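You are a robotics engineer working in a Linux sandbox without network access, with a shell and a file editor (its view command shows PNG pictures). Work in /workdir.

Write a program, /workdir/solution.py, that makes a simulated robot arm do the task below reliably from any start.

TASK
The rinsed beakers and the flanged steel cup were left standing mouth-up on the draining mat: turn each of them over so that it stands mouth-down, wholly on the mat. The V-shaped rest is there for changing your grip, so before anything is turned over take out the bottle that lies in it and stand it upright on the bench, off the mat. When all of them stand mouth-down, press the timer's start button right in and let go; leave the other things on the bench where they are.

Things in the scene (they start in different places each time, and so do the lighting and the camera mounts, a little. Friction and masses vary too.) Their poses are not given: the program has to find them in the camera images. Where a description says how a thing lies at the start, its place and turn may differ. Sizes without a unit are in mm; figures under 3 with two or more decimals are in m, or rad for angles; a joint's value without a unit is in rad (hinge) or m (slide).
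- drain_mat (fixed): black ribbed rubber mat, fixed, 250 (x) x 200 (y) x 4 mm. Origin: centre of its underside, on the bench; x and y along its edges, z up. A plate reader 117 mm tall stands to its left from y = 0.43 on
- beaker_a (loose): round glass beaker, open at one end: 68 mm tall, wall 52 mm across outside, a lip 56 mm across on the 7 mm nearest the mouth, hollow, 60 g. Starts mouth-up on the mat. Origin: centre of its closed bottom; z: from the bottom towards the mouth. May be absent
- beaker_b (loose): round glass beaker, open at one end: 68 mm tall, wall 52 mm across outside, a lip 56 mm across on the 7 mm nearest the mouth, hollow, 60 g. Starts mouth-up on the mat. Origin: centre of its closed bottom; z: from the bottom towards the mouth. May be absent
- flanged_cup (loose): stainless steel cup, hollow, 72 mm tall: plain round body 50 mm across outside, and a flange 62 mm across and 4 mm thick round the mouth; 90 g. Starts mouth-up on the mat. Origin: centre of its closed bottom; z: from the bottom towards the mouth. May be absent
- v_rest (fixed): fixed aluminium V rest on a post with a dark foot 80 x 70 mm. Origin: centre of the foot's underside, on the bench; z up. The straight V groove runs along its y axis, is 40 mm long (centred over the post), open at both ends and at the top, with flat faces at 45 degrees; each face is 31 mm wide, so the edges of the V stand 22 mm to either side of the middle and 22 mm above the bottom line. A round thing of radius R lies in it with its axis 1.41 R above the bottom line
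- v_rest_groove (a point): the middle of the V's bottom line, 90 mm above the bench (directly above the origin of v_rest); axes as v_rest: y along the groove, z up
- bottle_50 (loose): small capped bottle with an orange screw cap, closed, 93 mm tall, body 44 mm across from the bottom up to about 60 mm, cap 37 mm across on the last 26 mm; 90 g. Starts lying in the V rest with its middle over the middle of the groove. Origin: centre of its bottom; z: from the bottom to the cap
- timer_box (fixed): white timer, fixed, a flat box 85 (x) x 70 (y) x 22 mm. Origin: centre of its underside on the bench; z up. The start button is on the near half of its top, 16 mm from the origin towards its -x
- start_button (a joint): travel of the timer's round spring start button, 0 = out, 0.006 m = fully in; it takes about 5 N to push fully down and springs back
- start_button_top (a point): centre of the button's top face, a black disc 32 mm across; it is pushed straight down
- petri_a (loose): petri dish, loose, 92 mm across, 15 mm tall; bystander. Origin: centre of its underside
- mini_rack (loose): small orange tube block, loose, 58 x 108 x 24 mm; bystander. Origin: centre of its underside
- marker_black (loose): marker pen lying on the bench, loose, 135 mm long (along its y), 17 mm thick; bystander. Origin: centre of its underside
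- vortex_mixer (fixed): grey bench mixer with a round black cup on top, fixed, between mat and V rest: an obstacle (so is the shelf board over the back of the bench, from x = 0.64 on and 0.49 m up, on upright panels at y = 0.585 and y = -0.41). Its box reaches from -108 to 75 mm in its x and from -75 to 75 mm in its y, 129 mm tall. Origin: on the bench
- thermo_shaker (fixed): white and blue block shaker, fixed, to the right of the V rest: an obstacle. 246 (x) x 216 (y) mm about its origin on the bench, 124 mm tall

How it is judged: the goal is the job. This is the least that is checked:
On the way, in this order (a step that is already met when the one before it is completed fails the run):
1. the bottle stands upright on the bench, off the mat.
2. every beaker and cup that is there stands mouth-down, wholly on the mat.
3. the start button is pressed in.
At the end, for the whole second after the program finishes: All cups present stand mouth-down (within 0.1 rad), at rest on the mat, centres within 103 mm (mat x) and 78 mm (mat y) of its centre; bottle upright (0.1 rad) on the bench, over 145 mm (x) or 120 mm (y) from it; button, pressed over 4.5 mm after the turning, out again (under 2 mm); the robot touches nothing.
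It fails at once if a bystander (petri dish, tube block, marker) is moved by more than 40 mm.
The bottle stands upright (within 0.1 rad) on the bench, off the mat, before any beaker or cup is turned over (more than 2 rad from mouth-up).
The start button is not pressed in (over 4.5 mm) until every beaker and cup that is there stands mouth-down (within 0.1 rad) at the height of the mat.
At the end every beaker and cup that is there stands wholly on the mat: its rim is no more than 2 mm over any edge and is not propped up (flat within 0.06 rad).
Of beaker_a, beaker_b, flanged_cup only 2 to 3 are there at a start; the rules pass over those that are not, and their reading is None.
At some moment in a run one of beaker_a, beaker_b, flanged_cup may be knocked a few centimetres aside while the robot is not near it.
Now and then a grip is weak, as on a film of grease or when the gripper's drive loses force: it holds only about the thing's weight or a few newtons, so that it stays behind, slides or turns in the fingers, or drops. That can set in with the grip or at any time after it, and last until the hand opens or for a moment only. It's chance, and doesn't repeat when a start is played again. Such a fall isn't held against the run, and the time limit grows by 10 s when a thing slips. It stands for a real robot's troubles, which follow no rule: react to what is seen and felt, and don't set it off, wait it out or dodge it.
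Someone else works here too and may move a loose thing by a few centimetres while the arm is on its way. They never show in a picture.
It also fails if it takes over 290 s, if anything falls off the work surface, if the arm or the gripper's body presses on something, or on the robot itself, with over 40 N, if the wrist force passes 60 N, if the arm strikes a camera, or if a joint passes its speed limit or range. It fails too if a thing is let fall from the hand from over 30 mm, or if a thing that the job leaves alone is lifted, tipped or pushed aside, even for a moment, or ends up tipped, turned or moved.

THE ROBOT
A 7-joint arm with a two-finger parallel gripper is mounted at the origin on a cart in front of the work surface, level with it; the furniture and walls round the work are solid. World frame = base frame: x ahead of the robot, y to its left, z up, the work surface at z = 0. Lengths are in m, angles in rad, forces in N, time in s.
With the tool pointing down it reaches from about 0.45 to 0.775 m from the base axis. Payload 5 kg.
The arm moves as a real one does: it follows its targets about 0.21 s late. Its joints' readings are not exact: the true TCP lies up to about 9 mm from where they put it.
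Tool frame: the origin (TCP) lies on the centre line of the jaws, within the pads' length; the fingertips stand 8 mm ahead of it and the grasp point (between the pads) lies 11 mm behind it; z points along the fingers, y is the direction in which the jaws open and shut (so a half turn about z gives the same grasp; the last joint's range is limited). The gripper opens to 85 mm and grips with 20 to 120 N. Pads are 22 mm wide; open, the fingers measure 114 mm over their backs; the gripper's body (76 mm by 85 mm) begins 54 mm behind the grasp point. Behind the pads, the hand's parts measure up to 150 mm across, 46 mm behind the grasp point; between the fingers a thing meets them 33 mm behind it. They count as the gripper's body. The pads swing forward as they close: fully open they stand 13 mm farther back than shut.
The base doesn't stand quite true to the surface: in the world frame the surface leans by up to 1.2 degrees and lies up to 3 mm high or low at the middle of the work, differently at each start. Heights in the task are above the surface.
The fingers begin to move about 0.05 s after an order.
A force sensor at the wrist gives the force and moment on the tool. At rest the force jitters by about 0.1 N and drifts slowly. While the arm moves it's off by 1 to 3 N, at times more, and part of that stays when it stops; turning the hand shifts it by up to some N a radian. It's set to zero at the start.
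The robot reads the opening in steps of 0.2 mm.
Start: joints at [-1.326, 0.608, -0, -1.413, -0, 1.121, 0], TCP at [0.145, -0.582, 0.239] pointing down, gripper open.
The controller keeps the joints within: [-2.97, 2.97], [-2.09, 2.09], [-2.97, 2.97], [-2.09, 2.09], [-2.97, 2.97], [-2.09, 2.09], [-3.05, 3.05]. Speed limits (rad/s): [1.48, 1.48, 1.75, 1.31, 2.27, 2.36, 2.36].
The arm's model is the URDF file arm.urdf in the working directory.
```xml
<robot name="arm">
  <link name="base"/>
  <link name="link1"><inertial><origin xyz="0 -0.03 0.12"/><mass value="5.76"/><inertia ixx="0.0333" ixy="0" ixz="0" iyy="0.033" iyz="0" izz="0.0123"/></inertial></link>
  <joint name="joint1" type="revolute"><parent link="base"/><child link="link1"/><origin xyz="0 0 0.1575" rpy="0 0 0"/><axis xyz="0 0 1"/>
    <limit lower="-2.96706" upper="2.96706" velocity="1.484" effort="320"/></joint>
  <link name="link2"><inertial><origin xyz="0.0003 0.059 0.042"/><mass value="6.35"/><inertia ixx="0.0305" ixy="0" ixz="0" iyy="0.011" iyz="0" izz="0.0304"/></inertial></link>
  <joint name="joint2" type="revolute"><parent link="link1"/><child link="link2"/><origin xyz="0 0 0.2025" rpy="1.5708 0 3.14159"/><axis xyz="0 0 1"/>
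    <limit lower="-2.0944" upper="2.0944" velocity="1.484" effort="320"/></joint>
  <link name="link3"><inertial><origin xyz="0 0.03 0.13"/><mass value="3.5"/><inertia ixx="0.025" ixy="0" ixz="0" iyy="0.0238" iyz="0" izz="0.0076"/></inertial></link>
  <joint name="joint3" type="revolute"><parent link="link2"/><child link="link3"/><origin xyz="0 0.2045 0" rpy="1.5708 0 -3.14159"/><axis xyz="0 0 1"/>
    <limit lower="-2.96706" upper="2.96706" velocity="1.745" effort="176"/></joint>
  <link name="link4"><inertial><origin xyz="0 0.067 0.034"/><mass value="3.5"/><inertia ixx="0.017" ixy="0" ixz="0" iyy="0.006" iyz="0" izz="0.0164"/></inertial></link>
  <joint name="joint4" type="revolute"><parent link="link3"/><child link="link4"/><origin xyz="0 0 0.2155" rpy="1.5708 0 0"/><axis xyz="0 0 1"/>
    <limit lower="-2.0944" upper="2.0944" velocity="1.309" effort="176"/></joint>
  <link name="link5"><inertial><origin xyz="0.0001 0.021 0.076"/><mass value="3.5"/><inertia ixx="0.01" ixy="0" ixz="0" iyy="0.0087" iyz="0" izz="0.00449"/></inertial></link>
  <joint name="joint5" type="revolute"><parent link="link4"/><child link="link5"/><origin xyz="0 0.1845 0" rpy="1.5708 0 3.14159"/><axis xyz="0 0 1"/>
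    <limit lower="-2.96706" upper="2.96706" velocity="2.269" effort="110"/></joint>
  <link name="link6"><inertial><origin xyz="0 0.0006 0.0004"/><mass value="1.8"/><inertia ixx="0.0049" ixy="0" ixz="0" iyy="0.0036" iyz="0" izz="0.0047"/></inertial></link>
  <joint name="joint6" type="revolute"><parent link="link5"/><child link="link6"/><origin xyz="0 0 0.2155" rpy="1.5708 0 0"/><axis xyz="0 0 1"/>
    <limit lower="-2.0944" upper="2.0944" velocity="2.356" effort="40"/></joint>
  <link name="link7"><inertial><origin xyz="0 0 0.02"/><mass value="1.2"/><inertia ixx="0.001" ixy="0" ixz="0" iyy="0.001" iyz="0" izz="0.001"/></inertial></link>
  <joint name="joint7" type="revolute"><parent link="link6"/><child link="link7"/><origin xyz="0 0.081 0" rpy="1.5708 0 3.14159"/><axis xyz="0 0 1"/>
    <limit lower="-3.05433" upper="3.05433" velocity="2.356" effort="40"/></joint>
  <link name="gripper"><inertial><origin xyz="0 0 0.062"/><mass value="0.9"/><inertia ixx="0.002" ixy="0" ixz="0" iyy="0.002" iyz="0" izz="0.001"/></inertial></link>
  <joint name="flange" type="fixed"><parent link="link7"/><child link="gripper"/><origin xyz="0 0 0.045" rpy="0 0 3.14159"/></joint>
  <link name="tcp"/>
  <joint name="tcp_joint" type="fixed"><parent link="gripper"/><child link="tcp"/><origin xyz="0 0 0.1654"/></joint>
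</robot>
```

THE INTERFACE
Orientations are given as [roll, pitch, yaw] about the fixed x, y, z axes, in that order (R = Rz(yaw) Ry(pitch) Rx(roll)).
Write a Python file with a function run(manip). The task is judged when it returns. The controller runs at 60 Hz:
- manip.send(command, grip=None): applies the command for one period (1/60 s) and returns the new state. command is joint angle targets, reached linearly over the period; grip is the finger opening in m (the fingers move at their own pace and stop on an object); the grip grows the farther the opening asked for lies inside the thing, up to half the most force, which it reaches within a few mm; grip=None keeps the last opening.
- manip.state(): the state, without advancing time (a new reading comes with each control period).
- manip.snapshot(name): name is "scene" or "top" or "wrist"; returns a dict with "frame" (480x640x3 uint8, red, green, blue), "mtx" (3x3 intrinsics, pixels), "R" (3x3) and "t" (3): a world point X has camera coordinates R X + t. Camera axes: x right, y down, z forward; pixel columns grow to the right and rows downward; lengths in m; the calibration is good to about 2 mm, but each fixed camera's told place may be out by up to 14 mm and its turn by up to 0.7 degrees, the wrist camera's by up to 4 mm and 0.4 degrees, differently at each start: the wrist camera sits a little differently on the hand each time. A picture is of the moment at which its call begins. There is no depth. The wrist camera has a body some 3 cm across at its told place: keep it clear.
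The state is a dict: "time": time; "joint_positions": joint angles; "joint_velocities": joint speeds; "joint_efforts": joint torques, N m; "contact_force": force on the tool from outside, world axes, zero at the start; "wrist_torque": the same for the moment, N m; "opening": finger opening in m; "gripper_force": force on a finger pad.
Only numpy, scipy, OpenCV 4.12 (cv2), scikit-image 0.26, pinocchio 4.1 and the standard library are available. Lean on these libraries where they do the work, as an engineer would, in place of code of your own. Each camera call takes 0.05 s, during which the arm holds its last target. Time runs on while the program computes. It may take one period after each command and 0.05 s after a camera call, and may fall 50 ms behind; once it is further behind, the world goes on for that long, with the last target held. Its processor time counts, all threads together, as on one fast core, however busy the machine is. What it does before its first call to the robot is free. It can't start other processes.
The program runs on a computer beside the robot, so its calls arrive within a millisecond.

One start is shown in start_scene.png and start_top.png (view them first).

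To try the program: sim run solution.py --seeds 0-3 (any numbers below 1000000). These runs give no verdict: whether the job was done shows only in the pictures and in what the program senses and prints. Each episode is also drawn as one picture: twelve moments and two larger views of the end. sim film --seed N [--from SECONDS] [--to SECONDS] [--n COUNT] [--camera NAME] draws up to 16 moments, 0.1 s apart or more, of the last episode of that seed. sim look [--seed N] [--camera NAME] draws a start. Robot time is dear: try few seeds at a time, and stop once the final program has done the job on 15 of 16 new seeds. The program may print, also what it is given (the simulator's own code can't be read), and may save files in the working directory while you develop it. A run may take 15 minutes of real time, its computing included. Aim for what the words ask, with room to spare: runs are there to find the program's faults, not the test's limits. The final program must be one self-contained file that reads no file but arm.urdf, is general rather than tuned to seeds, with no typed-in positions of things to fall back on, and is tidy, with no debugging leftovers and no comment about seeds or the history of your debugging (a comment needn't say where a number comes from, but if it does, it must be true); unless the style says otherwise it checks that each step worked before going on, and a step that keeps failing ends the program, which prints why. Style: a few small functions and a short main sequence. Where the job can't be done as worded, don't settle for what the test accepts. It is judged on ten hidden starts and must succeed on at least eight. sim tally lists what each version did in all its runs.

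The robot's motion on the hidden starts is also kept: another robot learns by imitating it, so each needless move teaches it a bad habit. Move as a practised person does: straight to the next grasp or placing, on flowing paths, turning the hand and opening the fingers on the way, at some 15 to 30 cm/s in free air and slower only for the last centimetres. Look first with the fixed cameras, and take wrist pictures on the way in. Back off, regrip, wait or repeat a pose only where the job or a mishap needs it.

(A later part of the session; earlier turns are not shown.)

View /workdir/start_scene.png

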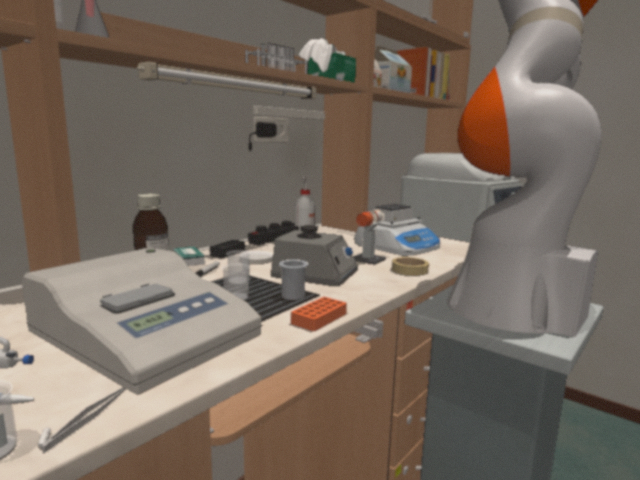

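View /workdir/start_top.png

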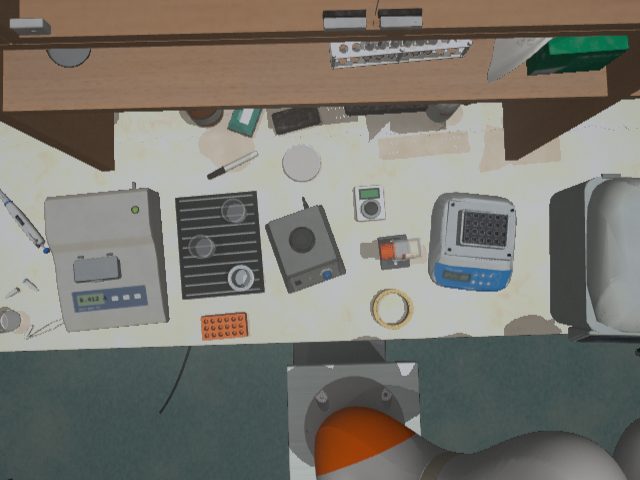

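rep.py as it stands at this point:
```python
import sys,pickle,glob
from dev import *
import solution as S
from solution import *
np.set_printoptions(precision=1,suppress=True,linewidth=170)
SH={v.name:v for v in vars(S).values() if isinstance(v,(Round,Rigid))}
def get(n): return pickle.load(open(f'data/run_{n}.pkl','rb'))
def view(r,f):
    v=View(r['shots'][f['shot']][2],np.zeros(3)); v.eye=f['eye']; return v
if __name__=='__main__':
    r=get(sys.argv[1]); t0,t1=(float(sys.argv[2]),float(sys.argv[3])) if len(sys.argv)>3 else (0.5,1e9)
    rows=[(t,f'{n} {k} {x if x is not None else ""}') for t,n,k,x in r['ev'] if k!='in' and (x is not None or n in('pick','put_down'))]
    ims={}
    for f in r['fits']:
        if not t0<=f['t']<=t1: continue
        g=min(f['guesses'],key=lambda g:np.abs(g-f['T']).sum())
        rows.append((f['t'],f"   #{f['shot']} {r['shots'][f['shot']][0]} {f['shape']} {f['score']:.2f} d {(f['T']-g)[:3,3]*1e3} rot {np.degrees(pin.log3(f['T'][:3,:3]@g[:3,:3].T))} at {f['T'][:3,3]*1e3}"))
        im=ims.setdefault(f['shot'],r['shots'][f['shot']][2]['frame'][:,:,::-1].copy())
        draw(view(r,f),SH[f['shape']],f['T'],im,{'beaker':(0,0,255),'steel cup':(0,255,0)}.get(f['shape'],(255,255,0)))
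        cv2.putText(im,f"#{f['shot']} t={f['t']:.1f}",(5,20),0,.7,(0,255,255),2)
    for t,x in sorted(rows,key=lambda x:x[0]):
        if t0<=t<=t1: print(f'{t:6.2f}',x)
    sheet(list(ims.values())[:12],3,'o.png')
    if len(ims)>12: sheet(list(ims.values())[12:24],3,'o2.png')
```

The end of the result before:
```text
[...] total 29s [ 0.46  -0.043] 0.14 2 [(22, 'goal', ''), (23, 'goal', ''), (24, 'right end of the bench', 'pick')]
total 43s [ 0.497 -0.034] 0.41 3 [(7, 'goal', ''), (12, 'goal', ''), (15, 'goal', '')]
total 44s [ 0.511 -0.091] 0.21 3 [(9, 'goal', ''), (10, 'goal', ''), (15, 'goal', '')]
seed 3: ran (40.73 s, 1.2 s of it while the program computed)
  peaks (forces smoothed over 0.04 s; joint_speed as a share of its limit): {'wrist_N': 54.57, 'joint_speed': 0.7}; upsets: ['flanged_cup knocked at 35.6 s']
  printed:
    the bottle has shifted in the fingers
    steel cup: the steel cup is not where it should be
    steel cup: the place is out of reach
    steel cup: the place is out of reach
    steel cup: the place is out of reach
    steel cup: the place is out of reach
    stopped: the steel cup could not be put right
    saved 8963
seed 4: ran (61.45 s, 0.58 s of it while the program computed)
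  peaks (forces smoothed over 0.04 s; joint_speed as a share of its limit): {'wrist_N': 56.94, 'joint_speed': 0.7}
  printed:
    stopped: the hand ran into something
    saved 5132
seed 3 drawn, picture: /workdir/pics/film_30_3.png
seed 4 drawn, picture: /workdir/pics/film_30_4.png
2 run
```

```bash
cd /workdir; cat >> rep.py <<'E'
    F=np.array([s['contact_force'] for q,g,s in r['log']]);t=np.array([s['time'] for q,g,s in r['log']]);n=norm(F,axis=1)
    from scipy.signal import find_peaks
    print('peaks',[(round(t[i],2),F[i].round(0).tolist()) for i in find_peaks(np.r_[n,0],height=12,distance=30)[0]])
E
python rep.py 5132 | sed 's/np.float64//g'
```

View /workdir/o.png

View /workdir/o2.png

```text
  3.21    #2 wrist V rest 0.64 d [ 13.1 -13.5   6.5] rot [0.  0.  0.5] at [ 482.5 -105.8    6.5]
  3.21    #2 wrist bottle 0.69 d [ 2.5 -0.3 -2.1] rot [ 0.  0. -0.] at [ 485.  -106.   125.5]
  4.58 pick out 
  7.28 check_grip out True
  7.28    #3 wrist bottle 0.54 d [0.4 0.9 0.5] rot [-1.9 -2.1 -0. ] at [ 651.1 -303.2  135.3]
  9.36 press_down out True
  9.66 put_down out 
  9.66    #4 wrist bottle 0.64 d [-1.6  5.   3.3] rot [0. 0. 0.] at [ 691.5 -338.5   52.8]
 12.59    #6 top steel cup 0.67 d [-0.  -0.1  0. ] rot [0. 0. 0.] at [563.  251.9  46.5]
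 12.59    #6 top beaker 0.71 d [-0.1 -0.1  0. ] rot [0. 0. 0.] at [395.2 258.   46.5]
 12.59    #6 top steel cup 0.62 d [ 0.5 -0.8  0. ] rot [0. 0. 0.] at [479.5 350.4  46.5]
 12.59    #5 wrist beaker 0.50 d [-0.8  9.6 -8.3] rot [0. 0. 0.] at [562.1 261.5  38.2]
 12.59    #5 wrist steel cup 0.66 d [ 1.   9.4 -2.7] rot [0. 0. 0.] at [563.9 261.4  43.8]
 13.97 pick out 
 16.60 check_grip out True
 16.60    #7 wrist steel cup 0.58 d [ 0.9 -0.2 -0.4] rot [ 0.5 -0.  -0. ] at [ 484.8 -134.   226. ]
 16.60    #7 wrist V rest 0.28 d [ 2.7 16.   5.4] rot [0.  0.  3.4] at [485.2 -89.8  11.9]
 18.02 press_down out True
 18.28 put_down out 
 18.28    #8 wrist steel cup 0.57 d [-0.5 -0.7 -1.2] rot [ 0.  0. -0.] at [ 482.  -106.5  139.2]
 18.28    #9 top beaker 0.67 d [ 0.1 -0.   0. ] rot [0. 0. 0.] at [396.2 267.4  43.8]
 18.28    #9 top steel cup 0.65 d [-0.5  0.9  0. ] rot [0. 0. 0.] at [480.  360.7  43.8]
 20.18    #10 wrist V rest 0.63 d [-0.2  0.2  0.6] rot [ 0.  -0.  -0.4] at [ 482.3 -105.6    7.1]
 20.18    #10 wrist steel cup 0.74 d [-0.4 -2.6 -1.9] rot [ 0. -0.  0.] at [ 481.9 -108.2  138.3]
 21.48 pick out 
 24.08 check_grip out True
 24.08    #11 wrist steel cup 0.68 d [-0.8  2.6  1.1] rot [ 0.1  0.  -0. ] at [531.4 294.3 137.4]
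 25.67 press_down out True
 25.93 put_down out 
 25.93    #12 wrist steel cup 0.67 d [-0.7  3.   1.2] rot [0. 0. 0.] at [555.9 264.1  43.4]
 27.25    #14 top steel cup 0.68 d [1.  0.1 0. ] rot [0. 0. 0.] at [556.9 264.2  43.4]
 27.25    #14 top beaker 0.67 d [0. 0. 0.] rot [0. 0. 0.] at [396.2 267.4  43.8]
 27.25    #14 top steel cup 0.64 d [-0.  -0.9  0. ] rot [0. 0. 0.] at [480.  359.8  43.8]
 27.25    #13 wrist beaker 0.61 d [-2.   1.2  0.1] rot [0. 0. 0.] at [394.3 268.6  43.9]
 27.25    #13 wrist steel cup 0.45 d [-0.9 -2.7 -9.5] rot [0. 0. 0.] at [395.3 264.7  34.3]
 28.60 pick out 
 31.27 check_grip out True
 31.27    #15 wrist beaker 0.63 d [ 0.6  1.2 -1. ] rot [ 1.9 -0.  -0.1] at [ 476.3 -126.5  223.9]
 31.27    #15 wrist V rest 0.46 d [ 1.7  2.1 -3.1] rot [0.  0.  0.6] at [ 484.  -103.5    4. ]
 32.68 press_down out True
 32.98 put_down out 
 32.98    #16 wrist beaker 0.59 d [-1.2 -0.8 -0.9] rot [ 0.  0. -0.] at [ 482.8 -104.3  132.6]
 32.98    #17 top steel cup 0.68 d [-0. -0.  0.] rot [0. 0. 0.] at [554.9 265.4  43.5]
 32.98    #17 top steel cup 0.65 d [0.  0.9 0. ] rot [0. 0. 0.] at [478.  361.9  43.9]
 34.83    #18 wrist V rest 0.65 d [-1.5 -2.   3.6] rot [ 0.  -0.  -0.5] at [ 482.5 -105.5    7.6]
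 34.83    #18 wrist beaker 0.48 d [2.9 5.9 1.5] rot [ 0. -0.  0.] at [485.3 -99.6 137.2]
 36.12 pick out 
 38.80 check_grip out True
 38.80    #19 wrist beaker 0.63 d [ 2.6 -2.4 -1. ] rot [ 0.8  0.7 -0.1] at [369.  295.1 124.7]
 40.00 press_down out True
 40.30 put_down out 
 40.30    #20 wrist beaker 0.59 d [ 4.  -2.1 -1.8] rot [0. 0. 0.] at [398.9 269.8  44.3]
 43.97    #22 top steel cup 0.39 d [26.1 45.   0. ] rot [0. 0. 0.] at [581.  310.3  43.5]
 43.97    #22 top beaker 0.45 d [ 6.6 14.8  0. ] rot [0. 0. 0.] at [405.5 284.6  44.3]
 43.97    #22 top steel cup 0.65 d [-0.1 -0.9  0. ] rot [0. 0. 0.] at [477.9 361.   43.9]
 43.97    #21 wrist beaker 0.78 d [ 2.9 -3.6 -3.3] rot [0. 0. 0.] at [480.8 357.5  40.6]
 43.97    #21 wrist steel cup 0.51 d [ -1.   -2.1 -12. ] rot [0. 0. 0.] at [477. 359.  32.]
 45.33 pick out 
 48.13 check_grip out True
 48.13    #23 wrist beaker 0.62 d [ 0.4 -0.7 -0.6] rot [0.4 0.  0. ] at [ 481.  -126.3  211.2]
 48.13    #23 wrist V rest 0.22 d [ 2.9 15.9 10.6] rot [ 0. -0. -3.] at [485.4 -89.6  18.2]
 49.85 press_down out True
 50.15 put_down out 
 50.15    #24 wrist beaker 0.64 d [ 0.3 -0.7 -0.4] rot [ 0. -0.  0.] at [ 482.8 -106.2  131.7]
 50.15    #25 top steel cup 0.68 d [0.  0.1 0. ] rot [0. 0. 0.] at [557.8 261.8  40.2]
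 50.15    #25 top beaker 0.60 d [-1.4  1.9  0. ] rot [0. 0. 0.] at [400.4 268.2  41. ]
 52.04    #26 wrist V rest 0.63 d [-0.2  0.   0.1] rot [ 0. -0. -0.] at [ 482.3 -105.5    7.7]
 52.04    #26 wrist beaker 0.56 d [ 1.5  0.7 -2.5] rot [ 0. -0.  0.] at [ 483.8 -104.7  133.4]
 53.34 pick out 
 55.64 check_grip out True
 55.64    #27 wrist beaker 0.62 d [-0.8  0.8  1.8] rot [-0.1  0.  -0. ] at [478.4 308.3 128.4]
 57.06 press_down out True
 57.36 put_down out 
 57.36    #28 wrist beaker 0.60 d [-0.2  0.5 -0.5] rot [0. 0. 0.] at [483.6 363.7  39.2]
 59.36    #29 wrist timer 0.66 d [1.2 1.8 0.4] rot [0. 0. 3.] at [591.5  -7.4   6.9]
 59.36    #30 top steel cup 0.68 d [-0.  -0.5  0. ] rot [0. 0. 0.] at [557.8 261.4  40.2]
 59.36    #30 top beaker 0.60 d [-0.1 -1.2  0. ] rot [0. 0. 0.] at [400.4 267.   41. ]
 59.36    #30 top beaker 0.44 d [-23.   18.4   0. ] rot [0. 0. 0.] at [460.6 382.2  39.2]
 59.94 enter MISHAP the hand ran into something
 59.94 press_button MISHAP the hand ran into something
peaks [((9.41), [-3.0, 4.0, 17.0]), ((13.93), [-9.0, 10.0, 32.0]), ((18.07), [-2.0, -3.0, 19.0]), ((21.43), [23.0, 5.0, 8.0]), ((25.72), [-8.0, 6.0, 26.0]), ((28.57), [-5.0, 3.0, 20.0]), ((32.73), [-7.0, -1.0, 13.0]), ((36.08), [-5.0, 8.0, 13.0]), ((40.05), [-1.0, 4.0, 23.0]), ((45.3), [3.0, -4.0, 15.0]), ((49.9), [-1.0, -5.0, 23.0]), ((53.31), [7.0, 5.0, 10.0]), ((57.11), [-2.0, -10.0, 27.0]), ((59.94), [11.0, 10.0, 71.0])]
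```

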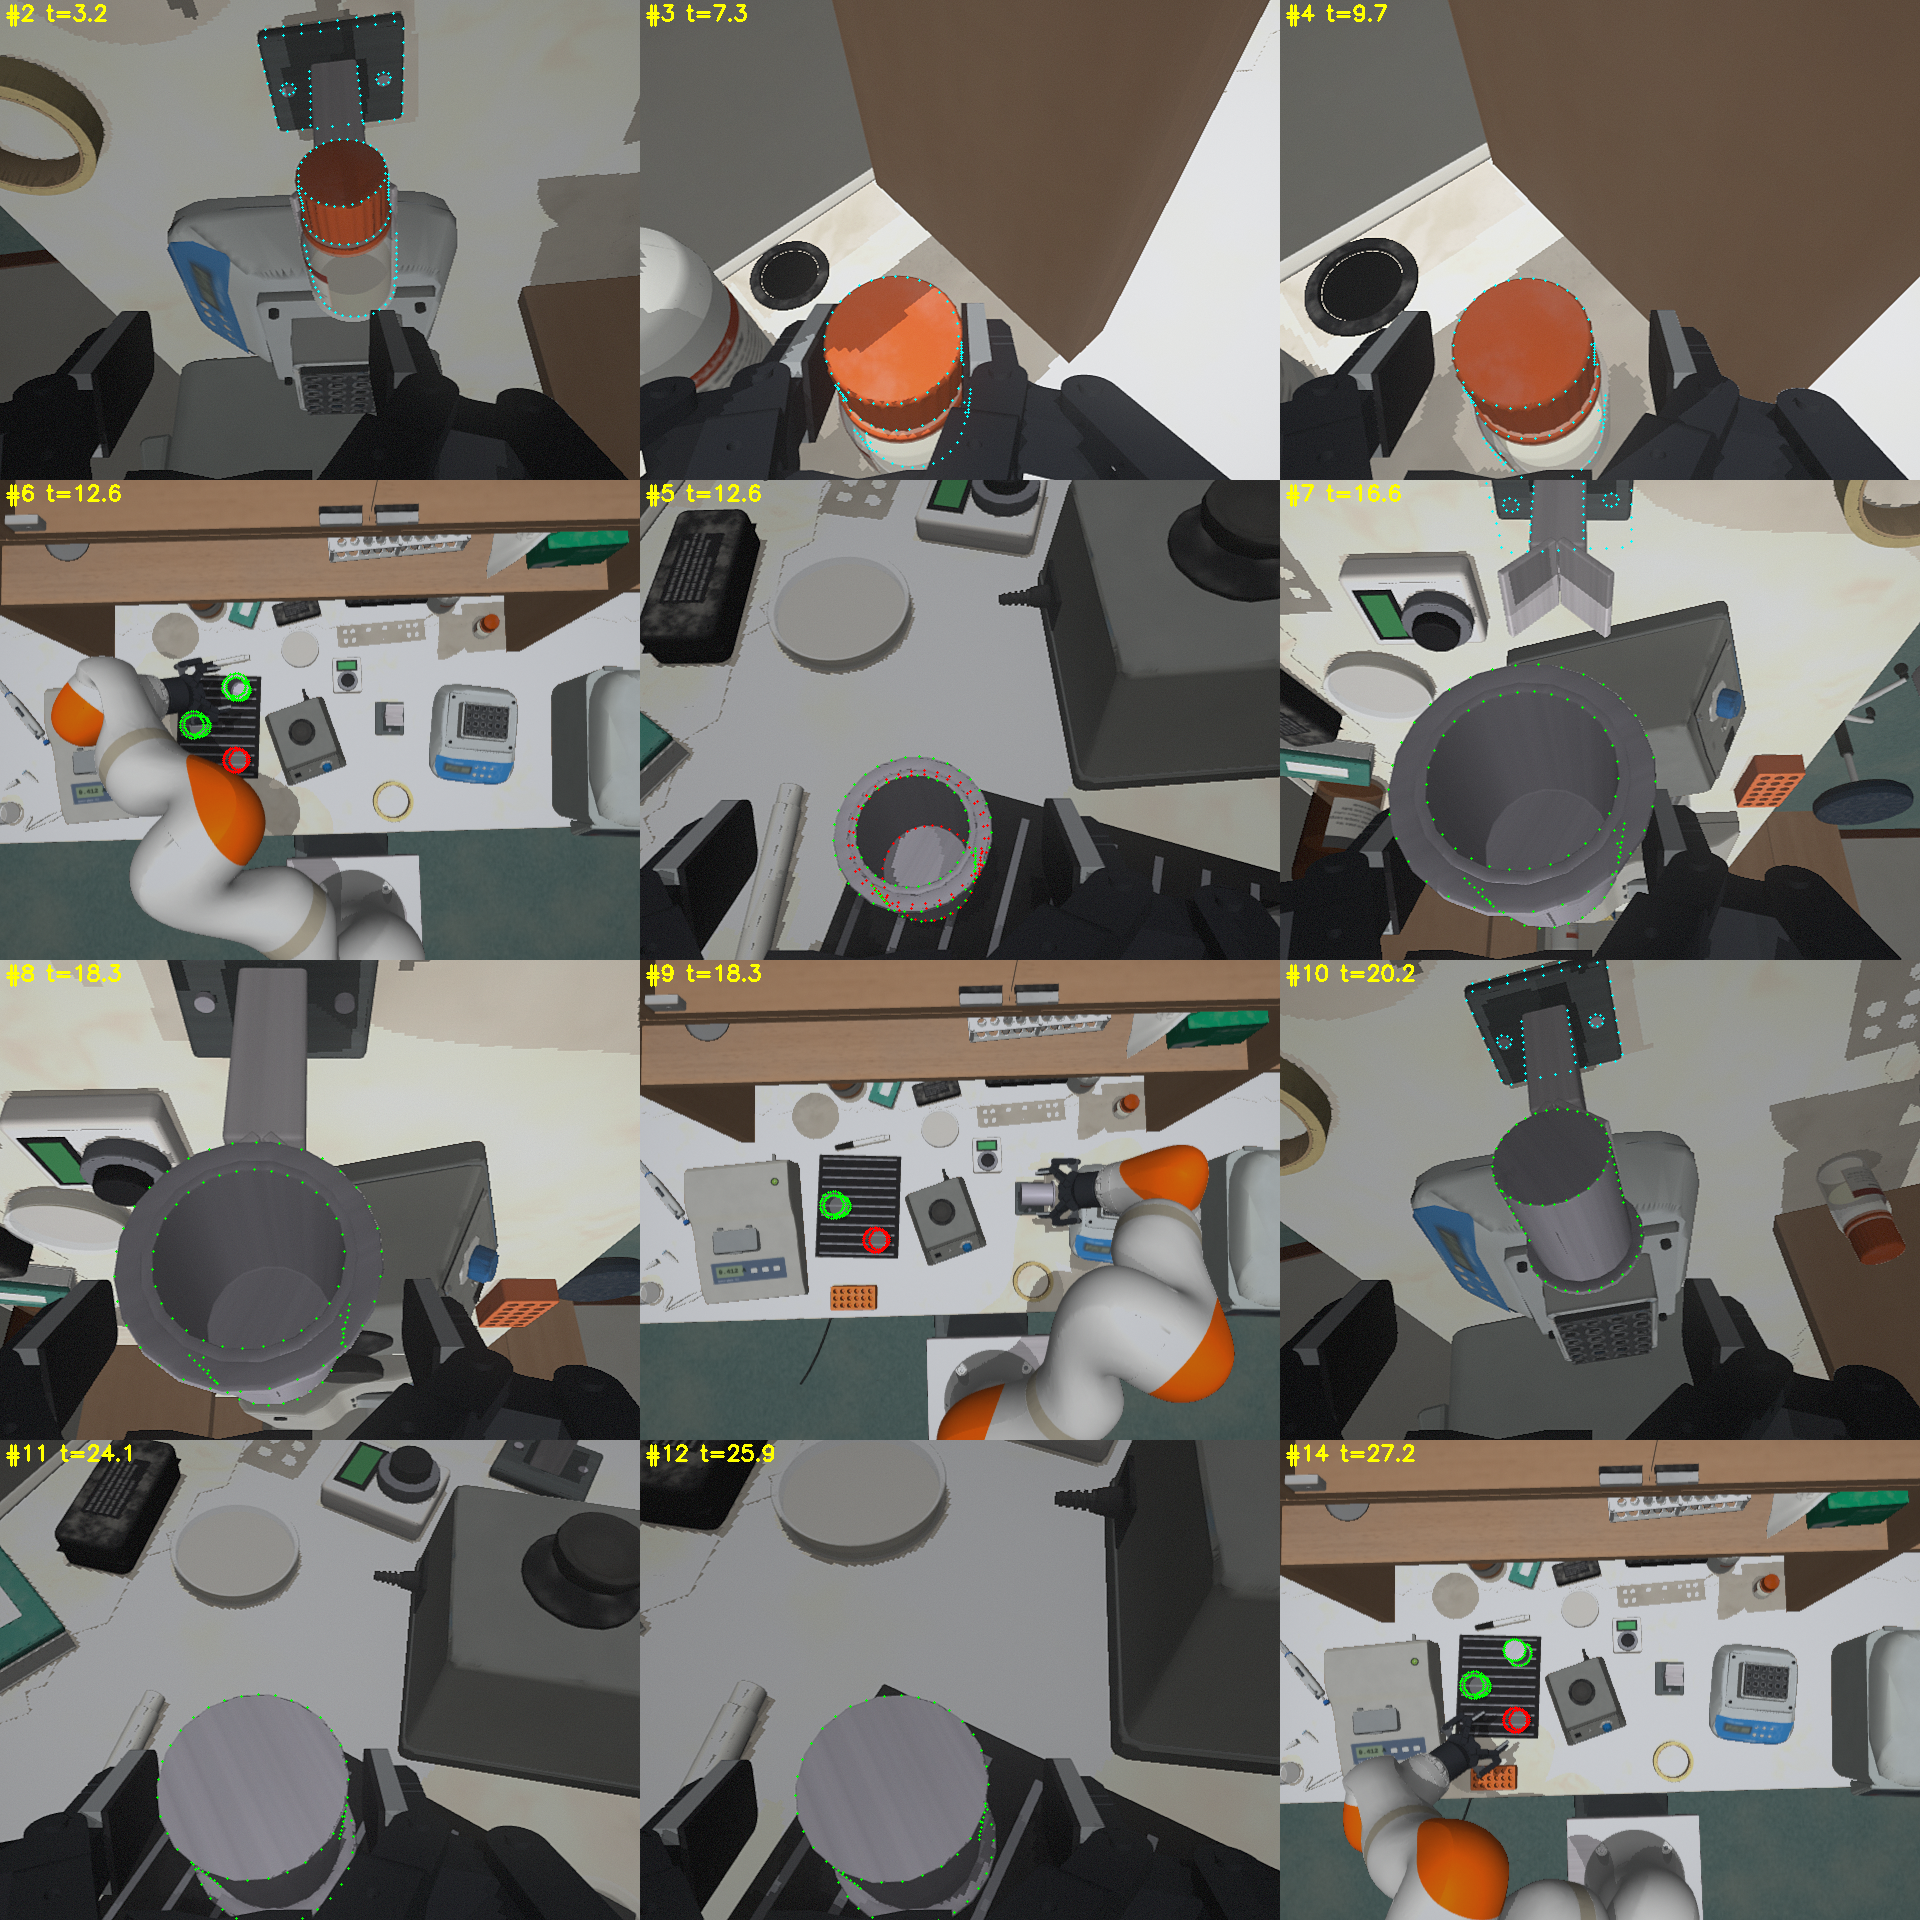

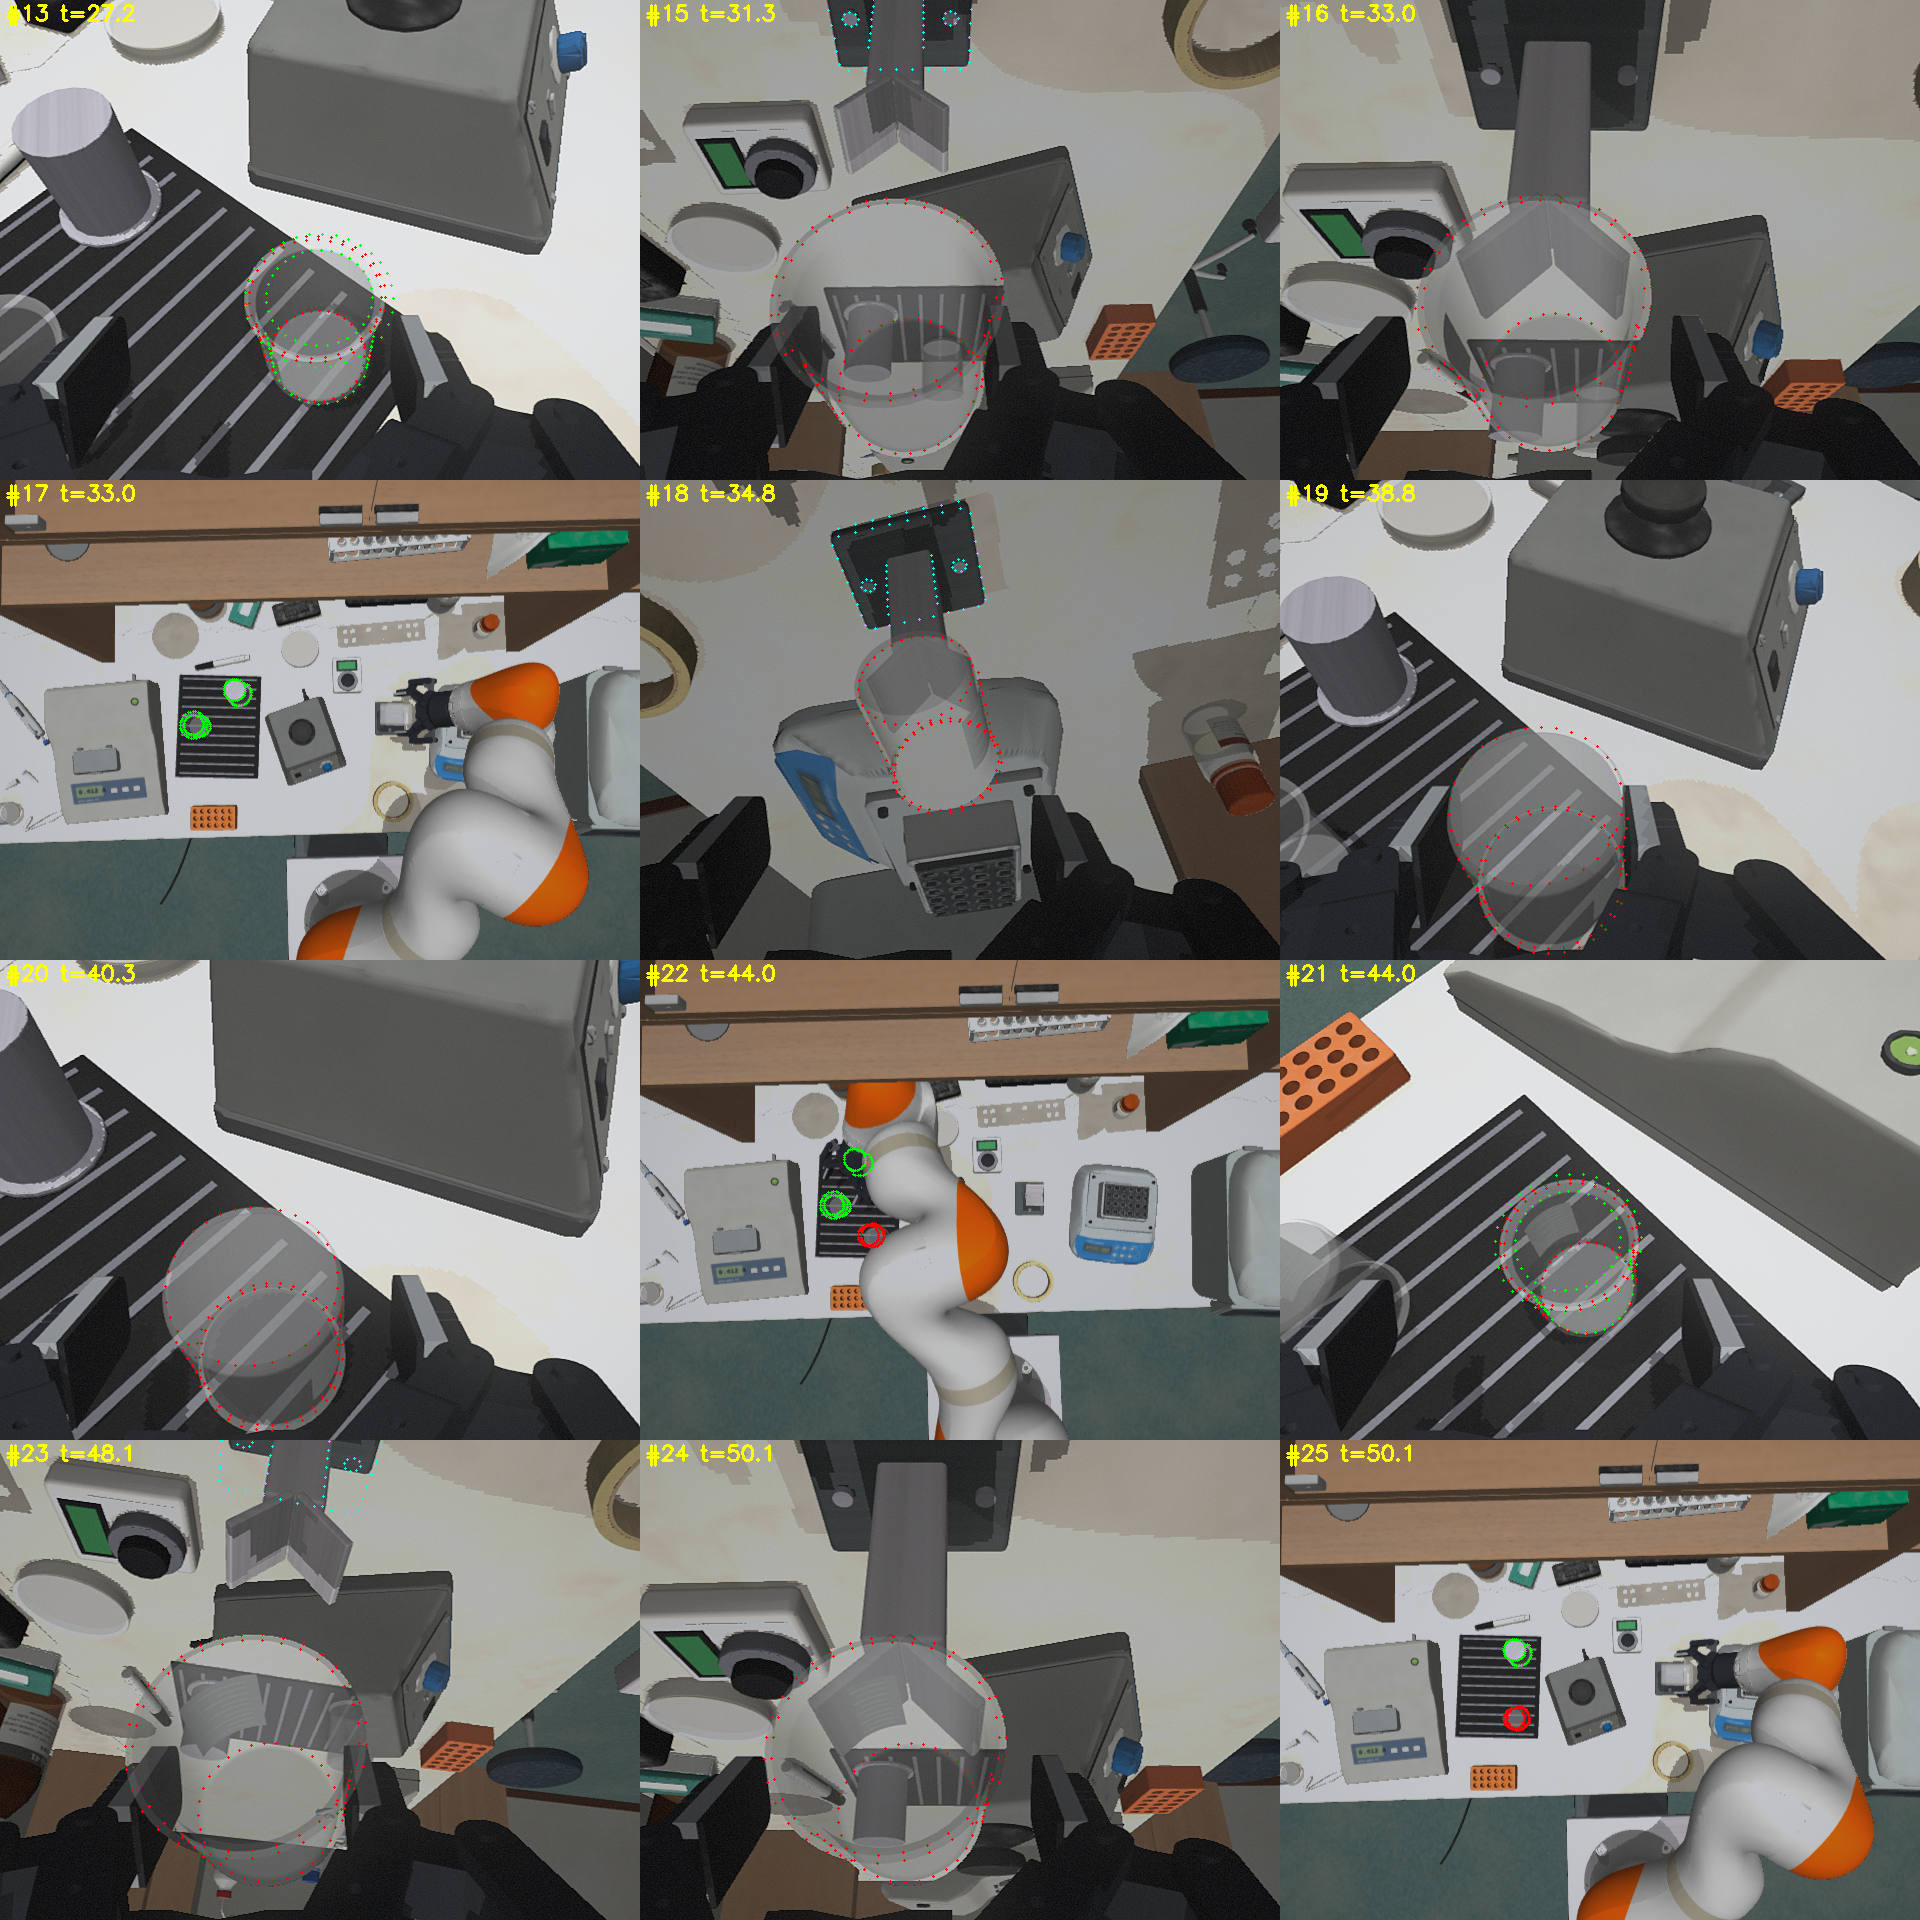

